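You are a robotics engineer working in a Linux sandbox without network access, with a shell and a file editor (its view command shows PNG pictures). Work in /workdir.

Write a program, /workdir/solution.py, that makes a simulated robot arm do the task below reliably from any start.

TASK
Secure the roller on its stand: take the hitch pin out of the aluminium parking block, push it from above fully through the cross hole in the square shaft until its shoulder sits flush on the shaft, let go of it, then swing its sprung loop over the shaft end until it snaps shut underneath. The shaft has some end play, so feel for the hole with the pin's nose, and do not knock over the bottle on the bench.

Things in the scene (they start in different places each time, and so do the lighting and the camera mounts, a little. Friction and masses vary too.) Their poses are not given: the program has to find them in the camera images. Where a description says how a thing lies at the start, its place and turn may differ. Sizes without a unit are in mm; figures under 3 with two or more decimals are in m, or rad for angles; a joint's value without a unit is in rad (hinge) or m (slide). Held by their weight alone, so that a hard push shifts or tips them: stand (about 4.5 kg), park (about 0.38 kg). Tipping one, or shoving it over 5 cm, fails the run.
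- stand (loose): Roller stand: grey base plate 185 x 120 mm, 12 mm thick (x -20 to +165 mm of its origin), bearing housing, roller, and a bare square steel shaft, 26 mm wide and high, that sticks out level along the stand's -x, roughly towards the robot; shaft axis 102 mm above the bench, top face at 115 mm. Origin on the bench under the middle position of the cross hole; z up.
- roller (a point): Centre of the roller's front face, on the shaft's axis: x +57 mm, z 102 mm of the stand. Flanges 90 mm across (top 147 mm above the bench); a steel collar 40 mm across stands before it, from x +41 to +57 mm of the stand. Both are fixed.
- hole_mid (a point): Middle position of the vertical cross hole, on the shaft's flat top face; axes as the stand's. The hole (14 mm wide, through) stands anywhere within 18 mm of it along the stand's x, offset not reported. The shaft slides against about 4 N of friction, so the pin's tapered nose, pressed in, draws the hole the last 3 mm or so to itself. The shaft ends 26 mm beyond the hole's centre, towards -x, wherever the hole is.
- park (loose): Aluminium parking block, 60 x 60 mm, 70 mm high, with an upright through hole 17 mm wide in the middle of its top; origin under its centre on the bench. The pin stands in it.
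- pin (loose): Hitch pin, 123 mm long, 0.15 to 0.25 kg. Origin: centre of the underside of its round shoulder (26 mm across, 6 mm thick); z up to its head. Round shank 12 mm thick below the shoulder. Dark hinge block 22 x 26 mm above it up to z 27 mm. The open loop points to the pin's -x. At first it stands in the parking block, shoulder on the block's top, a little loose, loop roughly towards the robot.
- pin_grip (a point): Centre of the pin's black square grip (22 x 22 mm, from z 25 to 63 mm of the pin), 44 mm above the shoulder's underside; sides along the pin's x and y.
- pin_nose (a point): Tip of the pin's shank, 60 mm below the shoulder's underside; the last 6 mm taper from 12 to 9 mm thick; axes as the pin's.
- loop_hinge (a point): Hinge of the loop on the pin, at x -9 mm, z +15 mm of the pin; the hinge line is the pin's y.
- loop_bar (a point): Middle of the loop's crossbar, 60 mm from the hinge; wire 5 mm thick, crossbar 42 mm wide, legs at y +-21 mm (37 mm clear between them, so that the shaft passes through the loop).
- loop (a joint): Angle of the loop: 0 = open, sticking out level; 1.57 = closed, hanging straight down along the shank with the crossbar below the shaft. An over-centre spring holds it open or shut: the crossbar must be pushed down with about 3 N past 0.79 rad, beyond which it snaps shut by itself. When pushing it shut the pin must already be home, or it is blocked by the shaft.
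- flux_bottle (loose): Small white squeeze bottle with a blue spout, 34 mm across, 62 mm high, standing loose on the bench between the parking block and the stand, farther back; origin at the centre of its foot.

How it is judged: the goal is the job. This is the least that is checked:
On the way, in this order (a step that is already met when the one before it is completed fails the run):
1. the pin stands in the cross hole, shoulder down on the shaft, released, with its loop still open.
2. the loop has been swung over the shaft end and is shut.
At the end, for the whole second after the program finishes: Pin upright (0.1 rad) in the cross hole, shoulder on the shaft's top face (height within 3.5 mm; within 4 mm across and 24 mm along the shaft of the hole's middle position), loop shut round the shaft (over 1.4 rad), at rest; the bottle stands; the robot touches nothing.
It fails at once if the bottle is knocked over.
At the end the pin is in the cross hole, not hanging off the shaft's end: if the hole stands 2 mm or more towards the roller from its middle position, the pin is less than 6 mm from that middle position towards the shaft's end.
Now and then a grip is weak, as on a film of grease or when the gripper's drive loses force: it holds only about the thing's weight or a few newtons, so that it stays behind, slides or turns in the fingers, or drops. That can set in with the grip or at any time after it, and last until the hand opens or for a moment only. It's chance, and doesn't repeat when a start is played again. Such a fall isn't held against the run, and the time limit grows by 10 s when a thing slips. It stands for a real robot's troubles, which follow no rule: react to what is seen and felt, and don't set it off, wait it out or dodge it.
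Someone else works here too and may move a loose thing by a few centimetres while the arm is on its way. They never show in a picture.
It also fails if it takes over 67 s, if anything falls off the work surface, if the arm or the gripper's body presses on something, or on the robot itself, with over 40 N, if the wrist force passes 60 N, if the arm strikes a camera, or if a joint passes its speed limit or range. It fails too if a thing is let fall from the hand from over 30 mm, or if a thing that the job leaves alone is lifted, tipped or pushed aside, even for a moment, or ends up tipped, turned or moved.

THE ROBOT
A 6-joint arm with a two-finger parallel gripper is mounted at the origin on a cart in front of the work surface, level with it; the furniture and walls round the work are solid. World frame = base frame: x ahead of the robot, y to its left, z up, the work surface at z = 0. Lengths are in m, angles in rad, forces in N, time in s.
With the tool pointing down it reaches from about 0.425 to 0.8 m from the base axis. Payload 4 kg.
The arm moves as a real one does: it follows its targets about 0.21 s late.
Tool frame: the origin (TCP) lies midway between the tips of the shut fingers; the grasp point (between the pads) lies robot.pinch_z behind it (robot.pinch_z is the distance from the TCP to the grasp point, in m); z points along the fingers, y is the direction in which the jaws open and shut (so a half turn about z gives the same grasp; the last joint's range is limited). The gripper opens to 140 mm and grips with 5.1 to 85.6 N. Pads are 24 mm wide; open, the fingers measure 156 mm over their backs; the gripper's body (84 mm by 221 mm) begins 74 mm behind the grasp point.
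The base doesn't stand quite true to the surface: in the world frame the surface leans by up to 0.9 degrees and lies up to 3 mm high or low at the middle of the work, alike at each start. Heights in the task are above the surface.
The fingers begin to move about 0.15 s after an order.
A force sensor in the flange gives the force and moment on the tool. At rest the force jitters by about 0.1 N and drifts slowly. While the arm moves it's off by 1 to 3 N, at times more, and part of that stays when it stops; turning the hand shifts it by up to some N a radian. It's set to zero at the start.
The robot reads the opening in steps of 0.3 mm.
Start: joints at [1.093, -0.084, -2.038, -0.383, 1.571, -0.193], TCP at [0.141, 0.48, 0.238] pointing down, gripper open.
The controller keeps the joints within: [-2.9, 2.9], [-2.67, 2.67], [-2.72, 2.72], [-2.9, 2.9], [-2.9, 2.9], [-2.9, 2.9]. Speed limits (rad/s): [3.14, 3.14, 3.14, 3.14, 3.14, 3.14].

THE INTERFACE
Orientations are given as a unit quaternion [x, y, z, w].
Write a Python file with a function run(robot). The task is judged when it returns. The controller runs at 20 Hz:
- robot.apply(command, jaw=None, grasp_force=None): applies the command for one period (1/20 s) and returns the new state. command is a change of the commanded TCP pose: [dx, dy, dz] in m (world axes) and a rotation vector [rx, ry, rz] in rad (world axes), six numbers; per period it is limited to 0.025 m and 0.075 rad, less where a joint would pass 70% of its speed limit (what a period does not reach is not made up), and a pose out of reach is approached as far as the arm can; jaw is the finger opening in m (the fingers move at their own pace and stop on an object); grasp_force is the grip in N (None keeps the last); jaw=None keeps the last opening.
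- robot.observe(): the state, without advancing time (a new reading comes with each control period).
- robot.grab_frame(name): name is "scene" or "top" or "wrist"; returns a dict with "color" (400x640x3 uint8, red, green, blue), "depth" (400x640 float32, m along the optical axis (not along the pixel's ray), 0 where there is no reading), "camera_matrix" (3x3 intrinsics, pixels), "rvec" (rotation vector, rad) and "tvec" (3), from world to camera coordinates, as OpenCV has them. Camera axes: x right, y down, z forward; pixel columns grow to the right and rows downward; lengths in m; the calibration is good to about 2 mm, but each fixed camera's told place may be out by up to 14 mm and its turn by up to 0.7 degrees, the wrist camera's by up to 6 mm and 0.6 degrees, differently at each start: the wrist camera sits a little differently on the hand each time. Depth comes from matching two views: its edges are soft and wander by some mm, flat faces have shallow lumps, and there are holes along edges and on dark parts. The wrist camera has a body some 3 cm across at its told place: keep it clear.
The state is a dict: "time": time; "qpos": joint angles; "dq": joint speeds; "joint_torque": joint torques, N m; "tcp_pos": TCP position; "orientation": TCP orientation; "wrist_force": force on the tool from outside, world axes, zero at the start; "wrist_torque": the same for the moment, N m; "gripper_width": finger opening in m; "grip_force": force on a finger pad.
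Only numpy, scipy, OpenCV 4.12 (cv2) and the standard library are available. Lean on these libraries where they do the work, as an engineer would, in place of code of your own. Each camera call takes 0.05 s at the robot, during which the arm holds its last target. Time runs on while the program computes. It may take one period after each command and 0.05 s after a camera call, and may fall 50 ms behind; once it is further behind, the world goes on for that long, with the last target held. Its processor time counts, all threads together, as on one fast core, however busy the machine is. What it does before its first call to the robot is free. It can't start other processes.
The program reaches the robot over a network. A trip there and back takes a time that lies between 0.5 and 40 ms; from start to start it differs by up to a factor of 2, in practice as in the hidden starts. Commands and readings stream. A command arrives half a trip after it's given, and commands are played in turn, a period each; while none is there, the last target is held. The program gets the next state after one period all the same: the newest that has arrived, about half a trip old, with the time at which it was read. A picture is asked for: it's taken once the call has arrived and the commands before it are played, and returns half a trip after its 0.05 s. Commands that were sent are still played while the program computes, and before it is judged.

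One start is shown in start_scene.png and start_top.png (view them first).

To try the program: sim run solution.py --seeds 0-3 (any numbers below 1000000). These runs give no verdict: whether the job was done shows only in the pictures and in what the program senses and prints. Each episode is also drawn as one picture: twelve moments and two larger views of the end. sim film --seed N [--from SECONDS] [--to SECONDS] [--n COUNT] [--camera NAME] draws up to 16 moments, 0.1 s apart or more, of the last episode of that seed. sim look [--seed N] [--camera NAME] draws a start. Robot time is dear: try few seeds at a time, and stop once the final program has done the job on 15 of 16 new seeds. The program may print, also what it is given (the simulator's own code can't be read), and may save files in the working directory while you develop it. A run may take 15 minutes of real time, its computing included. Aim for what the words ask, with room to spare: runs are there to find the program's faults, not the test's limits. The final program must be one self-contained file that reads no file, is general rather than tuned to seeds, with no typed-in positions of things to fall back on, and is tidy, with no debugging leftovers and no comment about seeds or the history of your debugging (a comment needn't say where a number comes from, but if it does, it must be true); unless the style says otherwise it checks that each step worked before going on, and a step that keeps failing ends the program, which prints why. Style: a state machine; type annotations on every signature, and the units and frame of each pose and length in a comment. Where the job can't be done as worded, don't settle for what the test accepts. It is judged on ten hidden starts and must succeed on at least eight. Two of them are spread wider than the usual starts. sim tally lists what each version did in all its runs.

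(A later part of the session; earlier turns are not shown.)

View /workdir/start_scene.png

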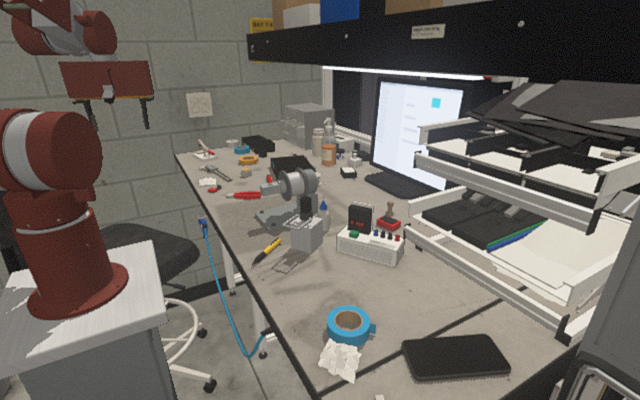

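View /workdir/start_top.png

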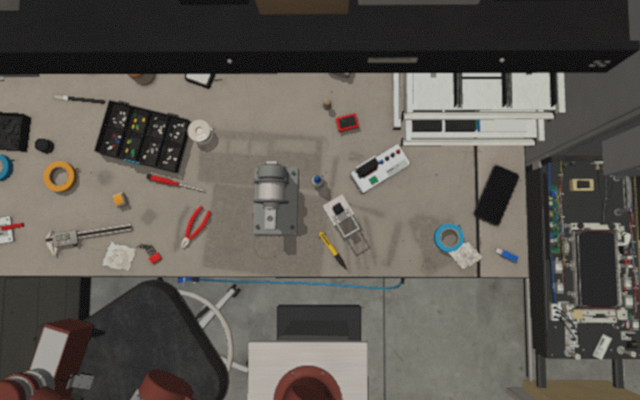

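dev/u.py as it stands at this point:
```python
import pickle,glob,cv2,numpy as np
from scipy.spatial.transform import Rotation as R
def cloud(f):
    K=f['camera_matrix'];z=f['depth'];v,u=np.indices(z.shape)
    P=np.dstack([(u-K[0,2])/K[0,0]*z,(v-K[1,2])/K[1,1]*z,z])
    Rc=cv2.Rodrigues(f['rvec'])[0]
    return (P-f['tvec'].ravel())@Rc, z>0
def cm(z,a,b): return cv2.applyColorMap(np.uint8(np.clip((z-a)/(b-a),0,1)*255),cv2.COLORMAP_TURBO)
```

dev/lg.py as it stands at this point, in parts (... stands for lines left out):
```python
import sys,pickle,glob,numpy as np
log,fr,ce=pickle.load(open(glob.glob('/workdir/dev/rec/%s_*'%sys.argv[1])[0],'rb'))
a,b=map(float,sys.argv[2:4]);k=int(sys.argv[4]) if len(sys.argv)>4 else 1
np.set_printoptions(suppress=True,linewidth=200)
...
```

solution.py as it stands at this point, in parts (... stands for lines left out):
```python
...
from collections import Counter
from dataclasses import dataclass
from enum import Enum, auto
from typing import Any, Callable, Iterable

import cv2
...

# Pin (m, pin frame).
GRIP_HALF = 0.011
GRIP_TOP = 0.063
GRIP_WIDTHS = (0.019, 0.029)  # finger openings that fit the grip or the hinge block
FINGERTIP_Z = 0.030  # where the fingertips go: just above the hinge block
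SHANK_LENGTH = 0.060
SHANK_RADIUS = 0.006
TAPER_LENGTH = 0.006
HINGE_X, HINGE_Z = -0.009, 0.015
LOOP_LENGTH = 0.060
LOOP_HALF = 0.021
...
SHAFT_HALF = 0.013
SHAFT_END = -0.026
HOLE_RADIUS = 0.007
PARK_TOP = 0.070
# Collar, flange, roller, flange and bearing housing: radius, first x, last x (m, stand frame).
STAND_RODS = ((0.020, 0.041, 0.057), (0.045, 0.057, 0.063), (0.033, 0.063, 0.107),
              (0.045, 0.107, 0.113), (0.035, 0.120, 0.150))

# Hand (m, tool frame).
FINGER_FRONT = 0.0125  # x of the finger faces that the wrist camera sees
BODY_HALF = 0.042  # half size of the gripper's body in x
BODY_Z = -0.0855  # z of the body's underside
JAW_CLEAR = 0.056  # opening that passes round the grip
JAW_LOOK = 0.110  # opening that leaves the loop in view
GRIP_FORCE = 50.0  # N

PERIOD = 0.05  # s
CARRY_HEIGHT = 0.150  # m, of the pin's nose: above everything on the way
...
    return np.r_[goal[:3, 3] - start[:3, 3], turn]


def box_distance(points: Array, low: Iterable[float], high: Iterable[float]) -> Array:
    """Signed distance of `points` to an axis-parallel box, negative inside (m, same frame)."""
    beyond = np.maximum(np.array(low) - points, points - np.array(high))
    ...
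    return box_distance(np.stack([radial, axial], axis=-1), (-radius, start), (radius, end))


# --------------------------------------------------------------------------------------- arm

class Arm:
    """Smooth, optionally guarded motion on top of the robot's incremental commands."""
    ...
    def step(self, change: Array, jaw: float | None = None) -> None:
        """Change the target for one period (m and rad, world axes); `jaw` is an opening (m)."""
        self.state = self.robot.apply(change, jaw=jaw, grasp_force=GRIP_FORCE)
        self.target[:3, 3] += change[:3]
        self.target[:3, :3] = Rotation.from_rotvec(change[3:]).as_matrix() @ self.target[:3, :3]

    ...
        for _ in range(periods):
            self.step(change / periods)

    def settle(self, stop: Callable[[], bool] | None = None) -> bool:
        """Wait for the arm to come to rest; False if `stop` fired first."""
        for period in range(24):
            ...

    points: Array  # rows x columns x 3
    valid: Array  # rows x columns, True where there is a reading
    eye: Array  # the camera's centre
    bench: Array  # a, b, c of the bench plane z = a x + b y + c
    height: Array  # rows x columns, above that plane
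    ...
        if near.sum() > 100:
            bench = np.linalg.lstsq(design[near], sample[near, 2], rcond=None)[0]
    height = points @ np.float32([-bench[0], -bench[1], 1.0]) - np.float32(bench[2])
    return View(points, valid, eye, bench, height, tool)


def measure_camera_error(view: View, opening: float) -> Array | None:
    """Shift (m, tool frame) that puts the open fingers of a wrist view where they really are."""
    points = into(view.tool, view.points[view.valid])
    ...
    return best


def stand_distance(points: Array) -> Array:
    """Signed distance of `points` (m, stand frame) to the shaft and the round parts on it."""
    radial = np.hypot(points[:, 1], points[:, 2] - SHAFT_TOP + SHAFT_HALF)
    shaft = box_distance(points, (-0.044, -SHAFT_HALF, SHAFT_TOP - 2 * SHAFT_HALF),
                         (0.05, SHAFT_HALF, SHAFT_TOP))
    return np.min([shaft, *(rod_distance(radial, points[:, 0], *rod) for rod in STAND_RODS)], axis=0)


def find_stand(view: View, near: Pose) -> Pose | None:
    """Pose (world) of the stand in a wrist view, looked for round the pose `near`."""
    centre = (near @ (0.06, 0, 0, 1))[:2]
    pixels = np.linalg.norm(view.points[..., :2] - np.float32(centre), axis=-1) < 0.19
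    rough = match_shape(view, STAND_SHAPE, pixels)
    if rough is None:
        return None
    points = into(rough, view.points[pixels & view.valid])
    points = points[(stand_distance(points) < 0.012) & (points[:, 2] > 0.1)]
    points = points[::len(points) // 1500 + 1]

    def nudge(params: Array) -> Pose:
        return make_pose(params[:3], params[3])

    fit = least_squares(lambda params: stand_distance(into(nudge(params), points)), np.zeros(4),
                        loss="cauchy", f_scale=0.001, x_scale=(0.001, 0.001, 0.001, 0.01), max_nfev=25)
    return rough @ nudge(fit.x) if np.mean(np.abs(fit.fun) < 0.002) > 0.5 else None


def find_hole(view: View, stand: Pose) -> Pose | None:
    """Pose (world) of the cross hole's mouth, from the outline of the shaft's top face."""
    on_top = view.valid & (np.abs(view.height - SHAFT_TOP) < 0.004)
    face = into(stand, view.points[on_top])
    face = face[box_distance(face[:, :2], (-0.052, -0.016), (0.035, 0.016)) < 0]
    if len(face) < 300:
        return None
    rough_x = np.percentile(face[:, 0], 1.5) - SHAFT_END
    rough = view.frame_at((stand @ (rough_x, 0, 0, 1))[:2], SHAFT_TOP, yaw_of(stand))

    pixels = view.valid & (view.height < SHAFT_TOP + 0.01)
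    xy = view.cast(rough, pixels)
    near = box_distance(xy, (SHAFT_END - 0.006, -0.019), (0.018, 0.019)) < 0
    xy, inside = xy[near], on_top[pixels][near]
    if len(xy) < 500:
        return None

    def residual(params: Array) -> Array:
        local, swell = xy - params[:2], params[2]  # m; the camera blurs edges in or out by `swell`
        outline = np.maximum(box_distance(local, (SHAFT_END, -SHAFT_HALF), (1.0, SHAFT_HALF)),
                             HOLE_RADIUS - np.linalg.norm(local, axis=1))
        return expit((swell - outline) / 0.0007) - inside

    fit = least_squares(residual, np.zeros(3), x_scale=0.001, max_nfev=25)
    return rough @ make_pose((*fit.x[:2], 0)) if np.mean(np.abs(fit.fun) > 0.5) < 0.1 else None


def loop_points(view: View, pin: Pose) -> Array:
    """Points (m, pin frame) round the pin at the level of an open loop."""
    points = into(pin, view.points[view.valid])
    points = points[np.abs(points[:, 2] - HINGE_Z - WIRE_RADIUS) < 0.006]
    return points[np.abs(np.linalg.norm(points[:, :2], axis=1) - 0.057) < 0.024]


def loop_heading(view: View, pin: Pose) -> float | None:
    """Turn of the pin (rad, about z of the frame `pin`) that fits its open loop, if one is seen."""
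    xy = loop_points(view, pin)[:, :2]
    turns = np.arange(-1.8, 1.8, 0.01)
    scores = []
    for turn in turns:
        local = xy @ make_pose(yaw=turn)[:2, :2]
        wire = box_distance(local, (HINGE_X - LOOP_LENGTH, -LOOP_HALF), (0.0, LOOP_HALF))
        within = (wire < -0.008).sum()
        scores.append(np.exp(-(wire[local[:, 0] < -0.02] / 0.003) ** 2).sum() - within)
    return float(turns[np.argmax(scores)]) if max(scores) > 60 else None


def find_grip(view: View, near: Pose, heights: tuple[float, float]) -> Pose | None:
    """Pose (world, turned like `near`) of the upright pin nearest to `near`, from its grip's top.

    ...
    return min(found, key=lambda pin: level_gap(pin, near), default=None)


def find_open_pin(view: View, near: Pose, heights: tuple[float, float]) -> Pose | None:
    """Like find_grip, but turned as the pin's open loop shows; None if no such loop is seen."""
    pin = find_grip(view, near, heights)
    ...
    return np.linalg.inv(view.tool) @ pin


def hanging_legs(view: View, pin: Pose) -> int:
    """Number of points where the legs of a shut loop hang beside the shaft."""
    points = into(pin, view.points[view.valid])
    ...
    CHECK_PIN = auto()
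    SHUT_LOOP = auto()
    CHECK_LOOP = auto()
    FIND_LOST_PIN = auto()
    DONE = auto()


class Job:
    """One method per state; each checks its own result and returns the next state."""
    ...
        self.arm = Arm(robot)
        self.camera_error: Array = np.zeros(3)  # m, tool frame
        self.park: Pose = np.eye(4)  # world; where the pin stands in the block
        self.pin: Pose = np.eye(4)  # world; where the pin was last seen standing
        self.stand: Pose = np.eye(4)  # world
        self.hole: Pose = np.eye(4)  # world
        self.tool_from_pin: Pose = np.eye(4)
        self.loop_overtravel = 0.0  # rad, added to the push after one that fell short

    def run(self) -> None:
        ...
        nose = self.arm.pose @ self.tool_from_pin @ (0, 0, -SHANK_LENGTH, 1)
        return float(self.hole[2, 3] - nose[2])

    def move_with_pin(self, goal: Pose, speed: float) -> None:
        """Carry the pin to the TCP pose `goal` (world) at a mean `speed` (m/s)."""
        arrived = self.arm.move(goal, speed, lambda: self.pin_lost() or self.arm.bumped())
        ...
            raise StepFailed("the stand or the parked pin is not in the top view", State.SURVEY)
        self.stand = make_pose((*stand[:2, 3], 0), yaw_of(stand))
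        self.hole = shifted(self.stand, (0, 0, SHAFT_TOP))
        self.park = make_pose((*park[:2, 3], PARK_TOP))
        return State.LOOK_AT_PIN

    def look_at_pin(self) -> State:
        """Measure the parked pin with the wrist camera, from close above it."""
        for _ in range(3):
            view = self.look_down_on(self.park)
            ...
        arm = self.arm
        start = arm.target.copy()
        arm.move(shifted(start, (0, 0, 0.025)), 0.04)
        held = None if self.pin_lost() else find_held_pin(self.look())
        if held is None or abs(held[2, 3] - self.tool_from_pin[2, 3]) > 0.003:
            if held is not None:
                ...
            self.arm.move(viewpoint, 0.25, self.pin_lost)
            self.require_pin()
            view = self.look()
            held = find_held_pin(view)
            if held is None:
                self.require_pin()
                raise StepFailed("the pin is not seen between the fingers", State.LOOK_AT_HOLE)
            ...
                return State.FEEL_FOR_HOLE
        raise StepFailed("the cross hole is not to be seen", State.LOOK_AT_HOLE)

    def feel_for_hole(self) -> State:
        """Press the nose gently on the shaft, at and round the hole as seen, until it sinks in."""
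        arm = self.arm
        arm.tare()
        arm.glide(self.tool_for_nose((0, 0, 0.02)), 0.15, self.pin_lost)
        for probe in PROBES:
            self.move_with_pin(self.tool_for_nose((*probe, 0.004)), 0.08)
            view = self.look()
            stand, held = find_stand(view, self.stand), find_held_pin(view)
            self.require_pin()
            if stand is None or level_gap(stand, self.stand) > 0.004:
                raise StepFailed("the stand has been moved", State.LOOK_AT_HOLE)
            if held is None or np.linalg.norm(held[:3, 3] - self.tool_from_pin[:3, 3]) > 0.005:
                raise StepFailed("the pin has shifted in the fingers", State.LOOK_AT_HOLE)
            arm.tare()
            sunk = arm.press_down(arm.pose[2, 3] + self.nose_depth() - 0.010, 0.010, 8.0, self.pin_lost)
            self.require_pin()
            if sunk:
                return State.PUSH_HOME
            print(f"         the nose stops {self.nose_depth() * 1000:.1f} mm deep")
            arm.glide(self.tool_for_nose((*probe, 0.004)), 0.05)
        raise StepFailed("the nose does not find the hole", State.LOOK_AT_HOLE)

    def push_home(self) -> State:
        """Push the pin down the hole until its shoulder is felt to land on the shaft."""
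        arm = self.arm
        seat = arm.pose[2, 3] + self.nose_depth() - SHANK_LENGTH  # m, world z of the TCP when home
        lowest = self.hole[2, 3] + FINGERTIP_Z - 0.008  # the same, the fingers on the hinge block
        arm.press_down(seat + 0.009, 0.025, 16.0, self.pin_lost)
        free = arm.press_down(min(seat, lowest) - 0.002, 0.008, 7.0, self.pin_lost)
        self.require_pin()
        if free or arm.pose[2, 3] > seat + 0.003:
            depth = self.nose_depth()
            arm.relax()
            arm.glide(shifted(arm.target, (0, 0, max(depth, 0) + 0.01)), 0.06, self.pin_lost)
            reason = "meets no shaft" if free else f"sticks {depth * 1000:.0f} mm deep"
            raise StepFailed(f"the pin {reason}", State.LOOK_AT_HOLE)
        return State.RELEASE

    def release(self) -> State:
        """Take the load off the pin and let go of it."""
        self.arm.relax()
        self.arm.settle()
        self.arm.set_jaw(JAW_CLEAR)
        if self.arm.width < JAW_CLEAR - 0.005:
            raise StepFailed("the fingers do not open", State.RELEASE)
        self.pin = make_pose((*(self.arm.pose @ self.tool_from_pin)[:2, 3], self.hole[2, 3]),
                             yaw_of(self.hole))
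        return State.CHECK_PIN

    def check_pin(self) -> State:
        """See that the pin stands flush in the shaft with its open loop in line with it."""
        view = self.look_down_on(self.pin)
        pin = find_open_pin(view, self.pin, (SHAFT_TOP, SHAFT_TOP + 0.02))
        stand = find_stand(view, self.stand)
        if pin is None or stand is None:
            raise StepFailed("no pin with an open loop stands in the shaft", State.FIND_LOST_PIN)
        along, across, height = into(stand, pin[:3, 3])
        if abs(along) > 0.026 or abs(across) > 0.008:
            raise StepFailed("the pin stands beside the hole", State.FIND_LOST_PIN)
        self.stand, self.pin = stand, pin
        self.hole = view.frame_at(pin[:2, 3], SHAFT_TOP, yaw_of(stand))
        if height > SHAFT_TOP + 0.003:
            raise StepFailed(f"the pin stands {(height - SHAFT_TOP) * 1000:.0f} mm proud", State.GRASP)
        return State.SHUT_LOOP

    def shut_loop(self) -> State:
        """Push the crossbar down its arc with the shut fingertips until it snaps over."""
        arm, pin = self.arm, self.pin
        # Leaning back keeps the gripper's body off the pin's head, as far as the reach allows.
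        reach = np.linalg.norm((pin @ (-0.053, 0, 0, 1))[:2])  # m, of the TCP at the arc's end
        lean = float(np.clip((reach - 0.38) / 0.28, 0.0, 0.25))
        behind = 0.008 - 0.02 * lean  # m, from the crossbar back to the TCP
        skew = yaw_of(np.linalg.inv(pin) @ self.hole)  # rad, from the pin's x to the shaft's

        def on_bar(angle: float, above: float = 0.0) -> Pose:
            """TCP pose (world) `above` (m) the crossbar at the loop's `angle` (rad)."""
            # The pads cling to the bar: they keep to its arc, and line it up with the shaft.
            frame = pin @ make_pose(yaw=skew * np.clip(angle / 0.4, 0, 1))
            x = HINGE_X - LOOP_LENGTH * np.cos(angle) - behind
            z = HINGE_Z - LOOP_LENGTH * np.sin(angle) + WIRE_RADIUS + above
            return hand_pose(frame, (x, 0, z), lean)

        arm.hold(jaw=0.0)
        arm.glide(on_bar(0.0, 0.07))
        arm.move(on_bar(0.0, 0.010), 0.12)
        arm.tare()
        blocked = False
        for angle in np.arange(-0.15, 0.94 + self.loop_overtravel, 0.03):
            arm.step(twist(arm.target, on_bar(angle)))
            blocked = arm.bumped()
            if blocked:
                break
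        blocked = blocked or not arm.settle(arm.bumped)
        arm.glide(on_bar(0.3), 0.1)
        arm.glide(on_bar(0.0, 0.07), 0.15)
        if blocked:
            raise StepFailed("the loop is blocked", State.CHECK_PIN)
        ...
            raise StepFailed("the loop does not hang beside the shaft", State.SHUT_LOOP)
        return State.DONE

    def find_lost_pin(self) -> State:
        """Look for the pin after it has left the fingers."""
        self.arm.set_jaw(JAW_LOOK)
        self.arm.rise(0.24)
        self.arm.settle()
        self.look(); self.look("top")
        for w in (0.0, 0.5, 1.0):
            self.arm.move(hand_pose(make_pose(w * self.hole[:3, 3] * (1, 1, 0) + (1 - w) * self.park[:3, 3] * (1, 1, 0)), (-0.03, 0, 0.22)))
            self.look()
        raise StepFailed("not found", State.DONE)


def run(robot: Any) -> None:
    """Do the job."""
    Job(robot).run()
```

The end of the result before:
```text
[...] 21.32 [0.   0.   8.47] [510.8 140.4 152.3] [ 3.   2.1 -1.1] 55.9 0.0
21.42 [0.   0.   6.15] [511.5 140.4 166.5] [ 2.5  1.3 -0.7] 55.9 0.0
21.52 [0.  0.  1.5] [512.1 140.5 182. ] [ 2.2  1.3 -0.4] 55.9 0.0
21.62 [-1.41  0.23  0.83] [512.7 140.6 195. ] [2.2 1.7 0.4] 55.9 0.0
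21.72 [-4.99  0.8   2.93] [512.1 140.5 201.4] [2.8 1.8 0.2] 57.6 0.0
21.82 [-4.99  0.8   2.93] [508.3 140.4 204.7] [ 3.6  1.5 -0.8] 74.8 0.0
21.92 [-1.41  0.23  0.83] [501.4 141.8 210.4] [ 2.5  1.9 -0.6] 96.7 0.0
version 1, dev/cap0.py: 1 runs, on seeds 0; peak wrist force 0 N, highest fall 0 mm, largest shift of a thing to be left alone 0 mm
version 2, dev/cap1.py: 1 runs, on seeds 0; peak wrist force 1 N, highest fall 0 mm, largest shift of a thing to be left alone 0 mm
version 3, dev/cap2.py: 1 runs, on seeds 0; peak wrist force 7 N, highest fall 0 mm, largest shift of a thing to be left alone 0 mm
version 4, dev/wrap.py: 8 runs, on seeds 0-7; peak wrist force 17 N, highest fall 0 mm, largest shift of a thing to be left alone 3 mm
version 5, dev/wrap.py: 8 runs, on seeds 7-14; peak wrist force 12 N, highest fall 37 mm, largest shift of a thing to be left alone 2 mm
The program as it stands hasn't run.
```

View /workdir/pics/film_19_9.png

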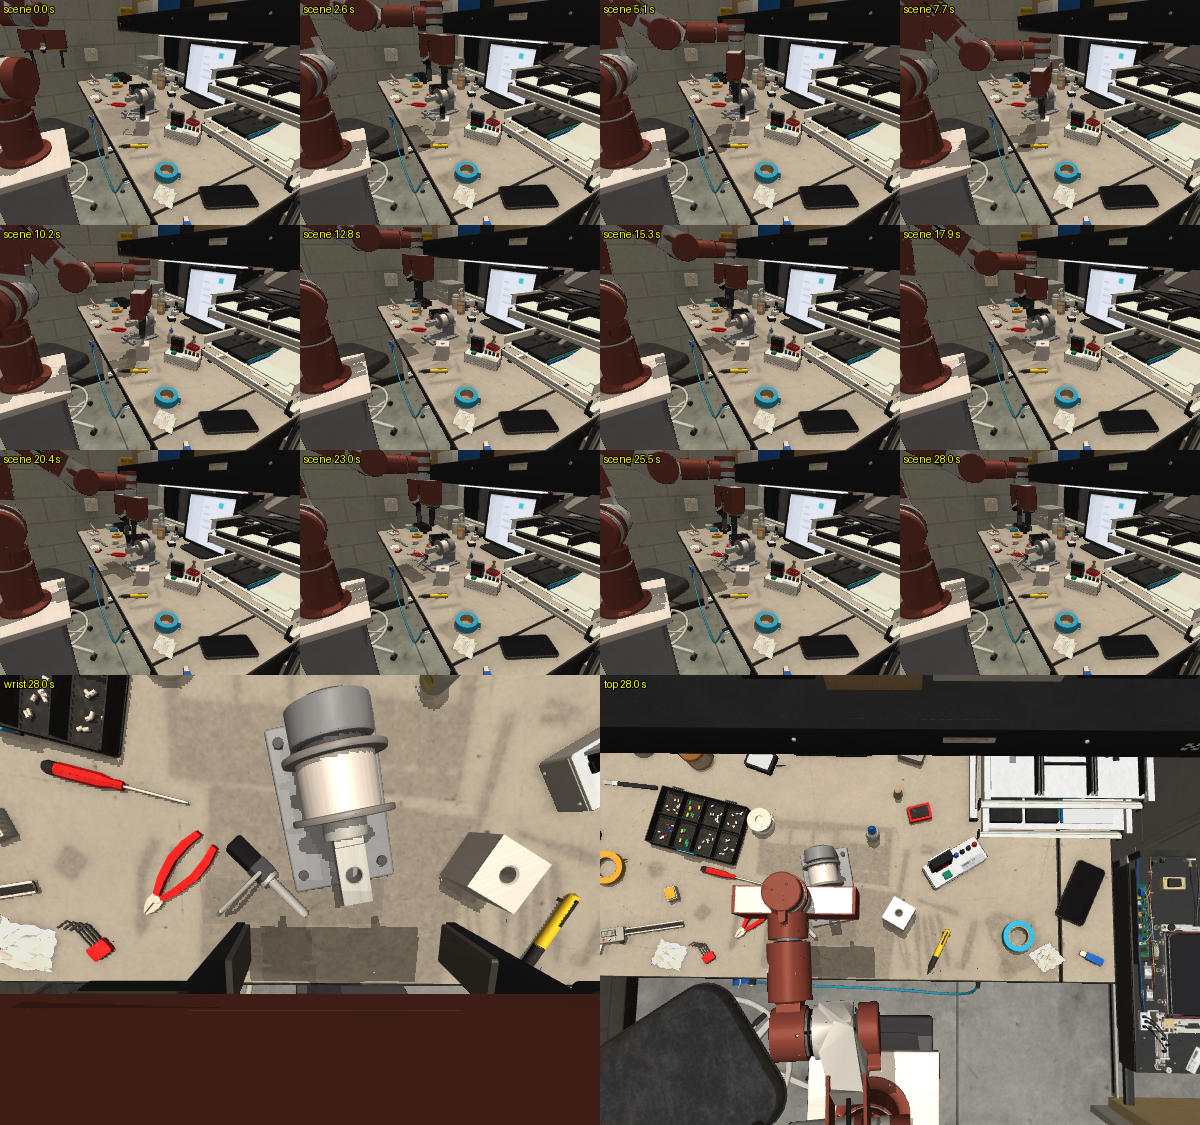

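```bash
cd /workdir; python3 - <<'E'
s=open('solution.py').read()
def rep(a,b):
    global s
    assert s.count(a)==1,(s.count(a),a)
    s=s.replace(a,b)
def between(a,b,new):
    global s
    i=s.index(a);j=s.index(b,i);s=s[:i]+new+s[j:]
rep("from typing import","from itertools import product\nfrom typing import")
rep("TAPER_LENGTH = 0.006\n","SHOULDER_RADIUS, SHOULDER_TOP = 0.013, 0.006\n")
rep("GRIP_TOP = 0.063\n","GRIP_CENTRE, GRIP_TOP = 0.044, 0.063\n")
rep("PARK_TOP = 0.070\n","PARK_TOP = 0.070\nPARK_HALF = 0.030\n")
between("BODY_HALF =","JAW_CLEAR =","CAMERA_PLACE = (0.065, -0.024, -0.181)\n")
rep("GRIP_FORCE = 50.0  # N\n",'''GRIP_FORCE = 70.0  # N

# Arm (m), fitted to its joint and TCP readings.
SHOULDER_Z, SIDE_OFFSET = 0.3016, 0.0957
UPPER_ARM, FOREARM, WRIST_LINK, TOOL_LENGTH = 0.3155, 0.3128, 0.2271, 0.2605
''')
rep('''# --------------------------------------------------------------------------------------- arm
''','''def stand_distance(points: Array) -> Array:
    """Signed distance of `points` (m, stand frame) to the shaft and the round parts on it."""
    radial = np.hypot(points[:, 1], points[:, 2] - SHAFT_TOP + SHAFT_HALF)
    shaft = box_distance(points, (-0.044, -SHAFT_HALF, SHAFT_TOP - 2 * SHAFT_HALF),
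                         (0.05, SHAFT_HALF, SHAFT_TOP))
    return np.min([shaft, *(rod_distance(radial, points[:, 0], *rod) for rod in STAND_RODS)], axis=0)


def body_distance(points: Array) -> Array:
    """Signed distance of `points` (m, pin frame) to the pin without its loop."""
    radial, z = np.hypot(points[:, 0], points[:, 1]), points[:, 2]
    head = box_distance(points, (-GRIP_HALF, -GRIP_HALF, 0.0), (GRIP_HALF, GRIP_HALF, GRIP_TOP))
    return np.min([head, rod_distance(radial, z, SHOULDER_RADIUS, 0.0, SHOULDER_TOP),
                   rod_distance(radial, z, SHANK_RADIUS, -SHANK_LENGTH, 0.0)], axis=0)


def loop_distance(points: Array) -> Array:
    """Signed distance of `points` (m, pin frame) to the wire of the open loop."""
    across = box_distance(points[:, :2], (HINGE_X - LOOP_LENGTH, -LOOP_HALF), (HINGE_X, LOOP_HALF))
    return np.hypot(across, points[:, 2] - HINGE_Z) - WIRE_RADIUS


def pin_distance(points: Array) -> Array:
    """Signed distance of `points` (m, pin frame) to the pin with its loop open."""
    return np.minimum(body_distance(points), loop_distance(points))


def hand_distance(points: Array) -> Array:
    """Signed distance of `points` (m, tool frame) to the hand, with the jaws at JAW_CLEAR."""
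    folded = np.c_[points[:, 0], np.abs(points[:, 1]), points[:, 2]]
    gap = JAW_CLEAR / 2
    return np.min([
        box_distance(folded, (-0.013, gap, -0.02), (0.013, gap + 0.010, 0.0)),  # fingertips
        box_distance(folded, (-0.013, gap, -0.086), (0.013, gap + 0.022, -0.02)),  # fingers
        box_distance(points, (-0.042, -0.111, -0.17), (0.042, 0.111, -0.085)),  # body
        box_distance(points, (-0.05, -0.05, -0.32), (0.05, 0.05, -0.17)),  # wrist
        np.linalg.norm(points - CAMERA_PLACE, axis=1) - 0.03], axis=0)


def reachable(tool: Pose) -> bool:
    """Whether the arm can take the TCP pose `tool` (world) inside its elbow's and wrist's ranges."""
    wrist = tool[:3, 3] - TOOL_LENGTH * tool[:3, 2]
    radius = np.hypot(wrist[0], wrist[1])
    if radius < 2 * SIDE_OFFSET:
        return False
    plane = make_pose((0, 0, SHOULDER_Z), np.arctan2(wrist[1], wrist[0]) - np.arcsin(SIDE_OFFSET / radius))
    link = np.cross(tool[:3, 2], plane[:3, 1])  # along the axis of the fifth joint
    if np.linalg.norm(link) < 0.35:  # the wrist is close to its singularity
        return False
    link /= np.linalg.norm(link)
    span = np.linalg.norm(into(plane, wrist - WRIST_LINK * link)[::2])
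    elbow = (span ** 2 - UPPER_ARM ** 2 - FOREARM ** 2) / (2 * UPPER_ARM * FOREARM)  # its cosine
    return bool(np.cos(2.68) < elbow < np.cos(0.4) and link @ tool[:3, 0] > np.cos(2.75))


def path_is_free(waypoints: list[Pose], obstacles: Iterable[tuple[Array, float]]) -> bool:
    """Whether the hand can pass straight between TCP `waypoints` (world).

    Each obstacle is a set of points (m, world) and the distance (m) to keep from them.
    """
    poses = []
    for start, goal in zip(waypoints, waypoints[1:]):
        change = twist(start, goal)
        count = int(max(np.linalg.norm(change[:3]) / 0.03, np.linalg.norm(change[3:]) / 0.12)) + 2
        poses += [advanced(start, change * share) for share in np.linspace(0, 1, count)[1:]]
    return all(map(reachable, poses)) and all(
        hand_distance(into(pose, points)).min(initial=np.inf) > margin
        for (points, margin), pose in product(obstacles, poses))


# --------------------------------------------------------------------------------------- arm
''')
rep('''def box_distance''','''def advanced(pose: Pose, change: Array) -> Pose:
    """`pose` after the translation (m) and rotation vector (rad) `change`, world axes."""
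    result = shifted(pose, change[:3])
    result[:3, :3] = Rotation.from_rotvec(change[3:]).as_matrix() @ pose[:3, :3]
    return result


def box_distance''')
between("        self.target[:3, 3] += change[:3]","\n    def hold","        self.target = advanced(self.target, change)\n")
i=s.rindex("def stand_distance");j=s.index("def find_stand");s=s[:i]+'''def fit_surface(start: Pose, points: Array, distance: Callable[[Array], Array],
                freedoms: tuple[int, ...], scale: float) -> tuple[Pose, Array]:
    """Move `start` (world) until the surface with the signed `distance` fits `points` (m, world).

    `freedoms` picks from x, y, z and the turns about them, in the frame `start`. Points much
    farther off than `scale` (m) hardly count. Returns the pose and the points' distances (m).
    """
    local = into(start, points[::len(points) // 1000 + 1])
    basis = np.diag([0.001] * 3 + [0.02] * 3)[list(freedoms)]

    def residual(params: Array) -> Array:
        return distance(into(advanced(np.eye(4), params @ basis), local))

    fit = least_squares(residual, np.zeros(len(freedoms)), loss="cauchy", f_scale=scale,
                        xtol=1e-3, ftol=1e-4, gtol=None, max_nfev=25)
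    return start @ advanced(np.eye(4), fit.x @ basis), np.abs(fit.fun)


'''+s[j:]
between("    points = into(rough, view.points[pixels & view.valid])","def find_hole",'''    points = view.points[pixels & view.valid & (view.height > 0.1)]
    points = points[stand_distance(into(rough, points)) < 0.012]
    if len(points) < 300:
        return None
    stand, misfit = fit_surface(rough, points, stand_distance, (0, 1, 2, 5), 0.001)
    return stand if np.mean(misfit < 0.002) > 0.5 else None


''')
between("def find_grip","def find_open_pin",'''def find_square(view: View, near: Pose, heights: tuple[float, float], side: float) -> Pose | None:
    """Centre (world, turned like `near`) of the level square face that is nearest to `near`.

    `heights` (m) is the range in which the face may be, and `side` (m) is its size.
    """
    band = (view.valid & (view.height > heights[0] - 0.005) & (view.height < heights[1] + 0.005)
            & (np.linalg.norm(view.points[..., :2] - np.float32(near[:2, 3]), axis=-1) < 0.12))
    found = []
    for blob in blobs(band):
        top = float(np.percentile(view.height[blob], 80))
        xy = view.points[blob & (np.abs(view.height - top) < 0.003)][:, :2]
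        if len(xy) < 100:
            continue
        centre, sides, _ = cv2.minAreaRect(np.float32(xy * 1000))
        if np.abs(np.array(sides) / 1000 - side - 0.001).max() < 0.006:
            found.append(view.frame_at(np.array(centre) / 1000, top, yaw_of(near)))
    return min(found, key=lambda face: level_gap(face, near), default=None)


def find_grip(view: View, near: Pose, heights: tuple[float, float]) -> Pose | None:
    """Pose (world, turned like `near`) of an upright pin with its shoulder within `heights` (m)."""
    top = find_square(view, near, (heights[0] + GRIP_TOP, heights[1] + GRIP_TOP), 2 * GRIP_HALF)
    return None if top is None else shifted(top, (0, 0, -GRIP_TOP))


''')
between("def find_open_pin","def hanging_legs",'''def find_held_pin(view: View, tool_from_pin: Pose) -> Pose | None:
    """New tool_from_pin of the pin between the fingers, which may have slid or turned since."""
    points = view.points[view.valid]
    points = points[box_distance(into(view.tool, points), (-0.1, -0.004, -0.05), (0.1, 0.004, 0.11)) < 0]
    fits = []
    for slide, turn in ((0.0, 0.0), (0.012, 0.0), (0.024, 0.0), (0.0, 0.3), (0.0, -0.3)):  # m, rad
        guess = make_pose(pitch=turn) @ tool_from_pin @ make_pose((0, 0, -slide))
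        near = points[body_distance(into(view.tool @ guess, points)) < 0.012]
        if len(near) > 60:
            tool, _ = fit_surface(view.tool, near, lambda local: body_distance(into(guess, local)),
                                  (0, 2, 4), 0.0005)
            pin = tool @ guess
            fits.append((int(np.sum(np.abs(body_distance(into(pin, points))) < 0.001)), pin))
    count, pin = max(fits, key=lambda fit: fit[0], default=(0, None))
    return np.linalg.inv(view.tool) @ pin if count > 60 else None


def fit_fallen_pin(points: Array, head: Array) -> tuple[int, Pose]:
    """Fit the pin to `points` round the points of its `head` (m, world).

    Returns the support (the fewer of the points on the shank and on the open loop) and the pose.
    """
    centre = head.mean(axis=0) - (0, 0, 0.008)  # m, world: a little below the visible faces
    length = np.linalg.svd(head - head.mean(axis=0), full_matrices=False)[2][0]
    fits = []
    for axis in (length, -length):
        pin = make_pose(centre - 0.04 * axis)
        pin[:3, :3] = Rotation.align_vectors([axis, (0, 0, 1)], [(0, 0, 1), (1, 0, 0)],
                                             weights=[np.inf, 1])[0].as_matrix()
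        for band in (0.014, 0.006):  # m
            near = points[body_distance(into(pin, points)) < band]
            if len(near) > 50:
                pin, _ = fit_surface(pin, near, body_distance, tuple(range(6)), band / 5)
        rolls = [pin @ make_pose(yaw=roll) for roll in np.arange(0, 2 * np.pi, np.pi / 18)]
        free = points[body_distance(into(pin, points)) > 0.008]
        pin = max(rolls, key=lambda rolled: np.sum(loop_distance(into(rolled, free)) < 0.003))
        near = points[pin_distance(into(pin, points)) < 0.005]
        if len(near) > 50:
            pin, _ = fit_surface(pin, near, pin_distance, tuple(range(6)), 0.001)
        local = into(pin, points)
        on = local[np.abs(pin_distance(local)) < 0.0015]
        fits.append((int(min(np.sum(on[:, 2] < -0.015), np.sum(on[:, 0] < -0.025))), pin))
    return max(fits, key=lambda fit: fit[0])


def find_fallen_pin(view: View, stand: Pose) -> Pose | None:
    """Pose (world) of the pin lying with its loop open; it is picked out by its black grip."""
    raised = view.valid & (view.height > 0.005) & (view.height < 0.1)
    points = view.points[raised]
    points = points[box_distance(into(stand, points), (-0.024, -0.064, 0), (0.169, 0.064, 0.015)) > 0]
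    black = view.brightness < 0.35 * np.median(view.brightness[view.valid & (view.height < 0.005)])
    fits = []
    for blob in blobs(raised & black & (view.height > 0.01)):
        head = view.points[blob]
        sides = sorted(cv2.minAreaRect(np.float32(head[:, :2] * 1000))[1])  # mm
        if 15 < sides[0] < 45 and 28 < sides[1] < 80:
            fits.append(fit_fallen_pin(points[np.linalg.norm(points - head.mean(axis=0), axis=1) < 0.12], head))
    support, pin = max(fits, key=lambda fit: fit[0], default=(0, None))
    return pin if support > 20 else None


''')
rep('''def measure_camera_error''','''def blobs(mask: Array) -> list[Array]:
    """The sizeable connected parts of a pixel mask, joined across small gaps."""
    joined = cv2.morphologyEx(mask.astype(np.uint8), cv2.MORPH_CLOSE, np.ones((3, 3), np.uint8))
    count, labels, stats, _ = cv2.connectedComponentsWithStats(joined)
    return [mask & (labels == label) for label in range(1, count) if stats[label, cv2.CC_STAT_AREA] > 120]


def thinned(points: Array, cell: float) -> Array:
    """One of `points` (m) for each cube of size `cell` (m) that holds any."""
    keys = np.floor(points / cell).astype(np.int64) @ (1, 1 << 20, 1 << 40)
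    return points[np.unique(keys, return_index=True)[1]]


def measure_camera_error''')
rep("    eye: Array  # the","    brightness: Array  # rows x columns, 0 to 255\n    eye: Array  # the")
rep("View(points, valid, eye,",'View(points, valid, cv2.cvtColor(frame["color"], cv2.COLOR_RGB2GRAY), eye,')
rep('''    def settle(self''','''    def unload(self) -> None:
        """Give way until the tool presses with next to no force."""
        self.relax()
        for _ in range(24):
            if np.linalg.norm(self.force) < 2.0:
                return
            self.step(np.r_[np.clip(0.0005 * self.force, -0.005, 0.005) * PERIOD, 0, 0, 0])

    def settle(self''')
rep("    FIND_LOST_PIN = auto()\n","    FIND_LOST_PIN = auto()\n    PICK_UP = auto()\n    PUT_BACK = auto()\n")
rep("        self.loop_overtravel = 0.0","        self.furniture: Array = np.empty((0, 3))  # m, world; points on tall things round the work\n        self.surroundings: Array = np.empty((0, 3))  # m, world; points round a fallen pin\n        self.loop_overtravel = 0.0")
rep("where the pin was last seen standing","where the pin was last seen")
rep('''        self.park = make_pose((*park[:2, 3], PARK_TOP))
''','''        self.park = make_pose((*park[:2, 3], PARK_TOP))
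        tall = np.vstack([fixed.points[fixed.valid & (fixed.points[..., 2] > 0.19)][::3]
                          for fixed in (view, self.look("scene"))])
        self.furniture = thinned(tall[box_distance(tall, (0.35, -0.7, 0), (1.0, 0.7, 0.7)) < 0], 0.025)
''')
rep("find_held_pin(self.look())","find_held_pin(self.look(), self.tool_from_pin)")
rep("held = find_held_pin(view)\n","held = find_held_pin(view, self.tool_from_pin)\n")
between("    def move_with_pin","    # States.",'''    def withdraw(self) -> None:
        """Lift the held pin straight up until its nose is clear of the shaft."""
        self.arm.relax()
        clear = shifted(self.arm.target, (0, 0, max(self.nose_depth(), 0) + 0.015))
        self.arm.glide(clear, 0.05, self.pin_lost)

    def require_same_stand(self, view: View) -> None:
        """Withdraw the pin and fail the step if the stand is not where its hole was measured."""
        stand = find_stand(view, self.stand)
        if stand is None or level_gap(stand, self.stand) > 0.004:
            self.withdraw()
            raise StepFailed("the stand has been moved", State.LOOK_AT_HOLE)

    def put_back_route(self, start: Pose, tool_from_pin: Pose) -> list[Pose] | None:
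        """TCP poses (world) from `start` that stand the pin in the block and leave it there.

        In turn: high above the block, the nose over its hole, the pin seated, the hand drawn back.
        """
        obstacles = ((self.surroundings, 0.004), (self.furniture, 0.025))
        for yaw in (0.0, 0.4, -0.4, 0.8, -0.8, 1.2, -1.2):
            seated = make_pose(self.park[:3, 3], yaw) @ np.linalg.inv(tool_from_pin)
            route = [shifted(seated, (0, 0, 0.15)), shifted(seated, (0, 0, SHANK_LENGTH + 0.012)),
                     seated, shifted(seated @ make_pose((0, 0, -0.05)), (0, 0, 0.07))]
            viewpoint = hand_pose(make_pose(self.park[:3, 3], yaw), (-0.025, 0, GRIP_TOP + 0.07))
            if path_is_free([start, *route, viewpoint], obstacles):
                return route
        return None

    def pick_up_route(self) -> list[Pose] | None:
        """TCP poses (world) that take the fallen pin so that it can be put back in the block.

        The hand comes in at a slant from the head's side, and so ends at a slant with the pin
        upright. In turn: high above the pin, just before the grip, round the grip, lifted.
        """
        pin = self.pin
        obstacles = ((self.surroundings, 0.002), (self.furniture, 0.025))
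        faces = [pin @ make_pose((0, 0, GRIP_CENTRE + 0.002), turn * np.pi / 2) for turn in range(4)]
        face = min(faces, key=lambda frame: frame[2, 0])  # its x points into the bench
        tips = np.array([(x, y, 0, 1) for x in (-0.013, 0.013) for y in (-0.038, 0.038)]).T
        for lean, flip in product((0.8, 0.6, 1.0, 0.4, 1.2), (0.0, np.pi)):
            grasp = hand_pose(face, (0, 0, 0), lean) @ make_pose((0, 0, 0.004), flip)
            sunk = self.bench_z + 0.003 - (grasp @ tips)[2].min()  # m, of the lowest fingertip
            if sunk > 0.008:
                continue
            grasp = shifted(grasp, (0, 0, max(sunk, 0)))
            before = grasp @ make_pose((0, 0, -0.04))
            route = [shifted(before, (0, 0, 0.2 - before[2, 3])), before, grasp,
                     shifted(grasp, (0, 0, 0.22 - grasp[2, 3]))]
            if (path_is_free([self.arm.target, *route], obstacles)
                    and self.put_back_route(route[-1], np.linalg.inv(grasp) @ pin) is not None):
                return route
        return None

''')
rep("        self.loop_overtravel = 0.0","        self.bench_z = 0.0  # m, world z of the bench under a fallen pin\n        self.loop_overtravel = 0.0")
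between("    def feel_for_hole","    def shut_loop",'''    def feel_for_hole(self) -> State:
        """Press the nose gently on the shaft, at and round the hole as seen, until it sinks in."""
        arm = self.arm
        arm.tare()
        arm.glide(self.tool_for_nose((0, 0, 0.02)), 0.15, self.pin_lost)
        for probe in PROBES:
            arrived = arm.move(self.tool_for_nose((*probe, 0.005)), 0.06,
                               lambda: self.pin_lost() or arm.bumped())
            self.require_pin()
            if not arrived:
                self.withdraw()
                raise StepFailed("the pin ran into something", State.LOOK_AT_HOLE)
            arm.tare()
            sunk = arm.press_down(arm.pose[2, 3] + self.nose_depth() - 0.010, 0.010, 8.0, self.pin_lost)
            self.require_pin()
            if not sunk:
                arm.unload()
            arm.hold(4)
            view = self.look()
            self.require_same_stand(view)
            held = find_held_pin(view, self.tool_from_pin)
            if held is not None:
                nose = (0, 0, -SHANK_LENGTH, 1)
                shift = np.linalg.norm((held - self.tool_from_pin) @ nose)
                self.tool_from_pin = held if shift > 0.003 else self.tool_from_pin
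            if self.nose_depth() > 0.007:
                return State.PUSH_HOME
            arm.glide(self.tool_for_nose((*probe, 0.005)), 0.05, self.pin_lost)
        raise StepFailed("the nose does not find the hole", State.LOOK_AT_HOLE)

    def push_home(self) -> State:
        """Push the pin down the hole until its shoulder is felt to land on the shaft."""
        arm = self.arm
        seat = arm.pose[2, 3] + self.nose_depth() - SHANK_LENGTH  # m, world z of the TCP when home
        lowest = self.hole[2, 3] + FINGERTIP_Z - 0.008  # the same, the fingers on the hinge block
        arm.press_down(seat + 0.009, 0.025, 16.0, self.pin_lost)
        free = arm.press_down(min(seat, lowest) - 0.002, 0.008, 7.0, self.pin_lost)
        self.require_pin()
        arm.unload()
        view = self.look()
        self.require_same_stand(view)
        held = find_held_pin(view, self.tool_from_pin)
        self.tool_from_pin = self.tool_from_pin if held is None else held
        short = SHANK_LENGTH - self.nose_depth()  # m
        if free or short > 0.004:
            self.withdraw()
            reason = "meets no shaft" if free else f"sticks {short * 1000:.0f} mm short of home"
            raise StepFailed(f"the pin {reason}", State.LOOK_AT_HOLE)
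        return State.RELEASE

    def release(self) -> State:
        """Let go of the seated pin."""
        self.arm.set_jaw(JAW_CLEAR)
        if self.arm.width < JAW_CLEAR - 0.005:
            raise StepFailed("the fingers do not open", State.RELEASE)
        self.pin = make_pose((*(self.arm.pose @ self.tool_from_pin)[:2, 3], self.hole[2, 3]),
                             yaw_of(self.hole))
        return State.CHECK_PIN

    def check_pin(self) -> State:
        """See that the pin stands flush in the shaft with its loop open."""
        view = self.look_down_on(self.pin)
        stand = find_stand(view, self.stand)
        pin = find_grip(view, self.pin, (SHAFT_TOP, SHAFT_TOP + SHANK_LENGTH))
        turn = None if pin is None else loop_heading(view, pin)
        if stand is None or turn is None:
            raise StepFailed("no pin with an open loop stands in the shaft", State.FIND_LOST_PIN)
        along, across, _ = into(stand, pin[:3, 3])
        if abs(along) > 0.026 or abs(across) > 0.008:
            raise StepFailed("the pin stands beside the hole", State.FIND_LOST_PIN)
        self.stand, self.pin = stand, pin @ make_pose(yaw=turn)
        self.hole = view.frame_at(pin[:2, 3], SHAFT_TOP, yaw_of(stand))
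        proud = pin[2, 3] - self.hole[2, 3]  # m
        if proud > 0.003:
            raise StepFailed(f"the pin stands {proud * 1000:.0f} mm proud", State.GRASP)
        return State.SHUT_LOOP

''')
between("        # Leaning back keeps","        arm.hold(jaw=0.0)",'''        skew = yaw_of(np.linalg.inv(pin) @ self.hole)  # rad, from the pin's x to the shaft's
        last = 0.94 + self.loop_overtravel  # rad, the loop's angle at the end of the push

        def on_bar(angle: float, lean: float, above: float = 0.0) -> Pose:
            """TCP pose (world) `above` (m) the crossbar at the loop's `angle`, with `lean` (rad)."""
            # The pads cling to the bar: they keep to its arc, and line it up with the shaft.
            frame = pin @ make_pose(yaw=skew * np.clip(angle / 0.4, 0, 1))
            behind = 0.008 - 0.02 * lean  # m, from the crossbar back to the TCP
            x = HINGE_X - LOOP_LENGTH * np.cos(angle) - behind
            z = HINGE_Z - LOOP_LENGTH * np.sin(angle) + WIRE_RADIUS + above
            return hand_pose(frame, (x, 0, z), lean)

        # Leaning back keeps the gripper's body off the pin's head, as far as the reach allows.
        lean = next((lean for lean in np.arange(0.25, 0.0, -0.025)
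                     if all(reachable(on_bar(angle, lean)) for angle in np.linspace(0, last, 5))), 0.0)
''')
rep("arm.glide(on_bar(0.0, 0.07))","arm.glide(on_bar(0.0, lean, 0.07))")
rep("on_bar(0.0, 0.010)","on_bar(0.0, lean, 0.010)")
rep("np.arange(-0.15, 0.94 + self.loop_overtravel, 0.03)","np.arange(-0.15, last, 0.03)")
rep("on_bar(angle)))","on_bar(angle, lean)))")
rep("on_bar(0.3), 0.1","on_bar(0.3, lean), 0.1")
rep("on_bar(0.0, 0.07), 0.15","on_bar(0.0, lean, 0.07), 0.15")
between("    def find_lost_pin","def run(robot",'''    def find_lost_pin(self) -> State:
        """Look for the pin where it was lost, then at and beyond the stand and the block."""
        arm = self.arm
        arm.set_jaw(JAW_LOOK)
        arm.rise(0.25)
        here, hole, park = arm.target[:2, 3], self.hole[:2, 3], self.park[:2, 3]
        places = [here, hole, park, (hole + park) / 2 + (0.06, 0), hole + (0, 0.12), park - (0, 0.1)]
        for x, y in places:
            viewpoint = hand_pose(np.eye(4), (np.clip(x - 0.03, 0.4, 0.58), y, 0.25))
            arm.move(viewpoint)
            view = self.look()
            stand = find_stand(view, self.stand)
            self.stand = self.stand if stand is None else stand
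            pin = find_grip(view, self.hole, (SHAFT_TOP, SHAFT_TOP + SHANK_LENGTH))
            if pin is not None and level_gap(pin, self.stand) < 0.03:
                self.pin = pin
                return State.CHECK_PIN
            pin = find_grip(view, self.park, (PARK_TOP, PARK_TOP))
            if pin is not None:
                self.park = pin
                return State.LOOK_AT_PIN
            pin = find_fallen_pin(view, self.stand)
            if pin is not None:
                self.pin = pin
                self.surroundings = view.points[view.valid & (view.height > 0.006) & (view.height < 0.16)]
                return State.PICK_UP
        raise StepFailed("no pin with an open loop is to be seen on the bench", State.DONE)

    def pick_up(self) -> State:
        """Measure the fallen pin from close above, take it by its grip and lift it."""
        arm = self.arm
        arm.move(hand_pose(make_pose((*self.pin[:2, 3], 0)), (-0.05, 0, 0.17)))
        view = self.look()
        pin = find_fallen_pin(view, self.stand)
        if pin is None:
            raise StepFailed("the fallen pin is no longer to be seen", State.FIND_LOST_PIN)
        self.pin = pin
        self.bench_z = float(view.frame_at(pin[:2, 3], 0, 0)[2, 3])
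        near = view.points[view.valid & (view.height > 0.006) & (view.height < 0.16)]
        points = thinned(np.vstack([near, self.surroundings]), 0.007)
        self.surroundings = points[pin_distance(into(pin, points)) > 0.012]
        route = self.pick_up_route()
        if route is None:
            raise StepFailed("the hand has no room to take the fallen pin", State.DONE)

        high, before, grasp, lifted = route
        arm.hold(jaw=JAW_CLEAR)
        arm.glide(high)
        arm.move(before, 0.2)
        arm.tare()
        if arm.move(grasp, 0.05, arm.bumped):
            arm.set_jaw(0.0)
        if not GRIP_WIDTHS[0] < arm.width < GRIP_WIDTHS[1]:
            arm.set_jaw(JAW_CLEAR)
            arm.glide(before)
            raise StepFailed("the fingers did not shut on the grip", State.FIND_LOST_PIN)
        self.tool_from_pin = np.linalg.inv(grasp) @ pin
        arm.glide(lifted, 0.15, self.pin_lost)
        self.require_pin()
        return State.PUT_BACK

    def put_back(self) -> State:
        """Stand the pin in the parking block again, so that it can be taken from above."""
        arm = self.arm
        route = self.put_back_route(arm.target, self.tool_from_pin)
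        if route is None:
            raise StepFailed("the hand has no room to put the pin back", State.DONE)
        high, over, seated, away = route
        yaw = yaw_of(seated @ self.tool_from_pin)
        arm.glide(high, 0.25, self.pin_lost)
        arm.move(shifted(over, (0, 0, 0.02)), 0.15, self.pin_lost)
        self.require_pin()
        view = self.look()
        held = find_held_pin(view, self.tool_from_pin)
        block = find_square(view, self.park, (PARK_TOP, PARK_TOP), 2 * PARK_HALF)
        self.tool_from_pin = self.tool_from_pin if held is None else held
        self.park = make_pose((self.park if block is None else block)[:3, 3], yaw)

        seated = self.park @ np.linalg.inv(self.tool_from_pin)
        for probe in PROBES:
            arm.move(shifted(seated, (*(1.5 * np.array(probe)), SHANK_LENGTH + 0.007)), 0.06)
            arm.tare()
            if arm.press_down(seated[2, 3] + SHANK_LENGTH - 0.010, 0.012, 5.0, self.pin_lost):
                break
            self.require_pin()
            arm.relax()
            arm.rise(seated[2, 3] + SHANK_LENGTH + 0.007)
        else:
            raise StepFailed("the nose does not find the block's hole", State.PUT_BACK)
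        arm.press_down(seated[2, 3] + 0.010, 0.03, 8.0, self.pin_lost)
        arm.press_down(seated[2, 3] - 0.003, 0.012, 4.0, self.pin_lost)
        if arm.pose[2, 3] > seated[2, 3] + 0.015 and not self.pin_lost():
            arm.relax()
            arm.rise(over[2, 3])
            raise StepFailed("the pin sticks in the block", State.PUT_BACK)
        arm.relax()
        arm.set_jaw(JAW_CLEAR)
        arm.glide(arm.target @ make_pose((0, 0, -0.03)), 0.15)
        arm.glide(away)
        return State.LOOK_AT_PIN


''')
open('solution.py','w').write(s)
E
cat > dev/off.py <<'E'
import sys;sys.path.insert(0,'/workdir');sys.path.insert(0,'/workdir/dev')
from u import *
import solution as S,time
np.set_printoptions(suppress=True,precision=3,linewidth=200)
def load(n):
    log,fr,ce=pickle.load(open(glob.glob('/workdir/dev/rec/%s_*'%n)[0],'rb'));out=[]
    for c,f,s in fr:
        T=S.make_pose(s['tcp_pos']);T[:3,:3]=R.from_quat(s['orientation']).as_matrix()
        v=S.make_view(f,T,T[:3,:3]@ce if c=='wrist' else np.zeros(3));v.f=f;v.s=s;v.c=c;v.ce=T[:3,:3]@ce;out.append(v)
    return log,out
def draw(v,pin):
    im=cv2.resize(v.f['color'][...,::-1],None,fx=1.5,fy=1.5)
    if pin is None: return im
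    for line in ([(0,0,-60),(0,0,63)],[(-9,21,15),(-69,21,15),(-69,-21,15),(-9,-21,15)],[(11,11,63),(11,-11,63),(-11,-11,63),(-11,11,63),(11,11,63)]):
        P=np.array(line)/1e3@pin[:3,:3].T+pin[:3,3]-v.ce
        uv=cv2.projectPoints(P,v.f['rvec'],v.f['tvec'],v.f['camera_matrix'],None)[0]
        cv2.polylines(im,[np.int32(uv*1.5+.5)],False,(0,255,0),1)
    return im
E
cat > dev/t1.py <<'E'
from off import *
log,V=load('010');ims=[]
st=S.make_pose((.482,.1055,-.002),.197)
for v in V[-6:]:
    if v.c!='wrist':continue
    t=time.time();p=S.find_fallen_pin(v,st);print(round(time.time()-t,2),None if p is None else p[:3].ravel());ims.append(draw(v,p)[:450])
cv2.imwrite('/workdir/dev/a.png',np.vstack(ims[-3:]))
H=S.hand_pose(np.eye(4),(0,0,.03)); H=np.linalg.inv(H)
for n in('010','004','013','014'):
  log,V=load(n)
  for v in V:
    if v.c=='wrist' and .019<v.s['gripper_width']<.03:
        t=time.time();h=S.find_held_pin(v,H);print(n,round(time.time()-t,2),h[:3,3]*1e3,h[0,2].round(3),(h@[0,0,-.06,1])[:3]*1e3)
  for c,j,s in log[::5]:
    T=S.make_pose(s['tcp_pos']);T[:3,:3]=R.from_quat(s['orientation']).as_matrix()
    assert S.reachable(T)==(s['qpos'][2]>-2.68),s['qpos']
E
python3 dev/t1.py
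```

View /workdir/dev/a.png

```text
0.67 [ 0.307 -0.638  0.707  0.477 -0.344  0.618  0.707  0.182 -0.888 -0.46  -0.03   0.011]
0.58 [ 0.625 -0.325  0.71   0.469 -0.653  0.281  0.703  0.191 -0.428 -0.903 -0.036  0.011]
0.9 [ 0.623 -0.318  0.715  0.469 -0.658  0.281  0.698  0.192 -0.423 -0.906 -0.034  0.012]
0.53 [ 0.625 -0.324  0.71   0.469 -0.652  0.284  0.703  0.191 -0.43  -0.902 -0.034  0.011]
0.96 [ 0.623 -0.333  0.707  0.469 -0.646  0.29   0.706  0.19  -0.441 -0.897 -0.034  0.011]
010 0.1 [ 0.908 -0.    30.846] -0.038 [ 3.193 -0.    90.802]
010 0.1 [ 0.466 -0.    30.881] -0.026 [ 2.001 -0.    90.862]
010 0.15 [ 0.727 -0.    30.487] -0.03 [ 2.538 -0.    90.459]
004 0.19 [-0.446  0.    54.162] -0.019 [  0.694   0.    114.151]
004 0.13 [ 0.173  0.    29.882] -0.011 [ 0.838 -0.    89.878]
004 0.13 [-0.146  0.    29.831] -0.001 [-0.094  0.    89.831]
004 0.13 [ 0.043 -0.    29.594] -0.002 [ 0.177 -0.    89.594]
013 0.13 [-0.256  0.    30.346] -0.014 [ 0.583  0.    90.34 ]
013 0.14 [-0.737 -0.    30.196] -0.005 [-0.452 -0.    90.195]
013 0.14 [-0.465  0.    30.161] -0.008 [ 0.019  0.    90.159]
013 0.13 [-0.537  0.    30.064] -0.01 [ 0.058 -0.    90.061]
014 0.12 [-0.979  0.    30.33 ] -0.002 [-0.854  0.    90.33 ]
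014 0.13 [-1.201 -0.    30.203] 0.004 [-1.451 -0.    90.202]
014 0.12 [-1.335  0.    30.138] 0.009 [-1.851 -0.    90.135]
```

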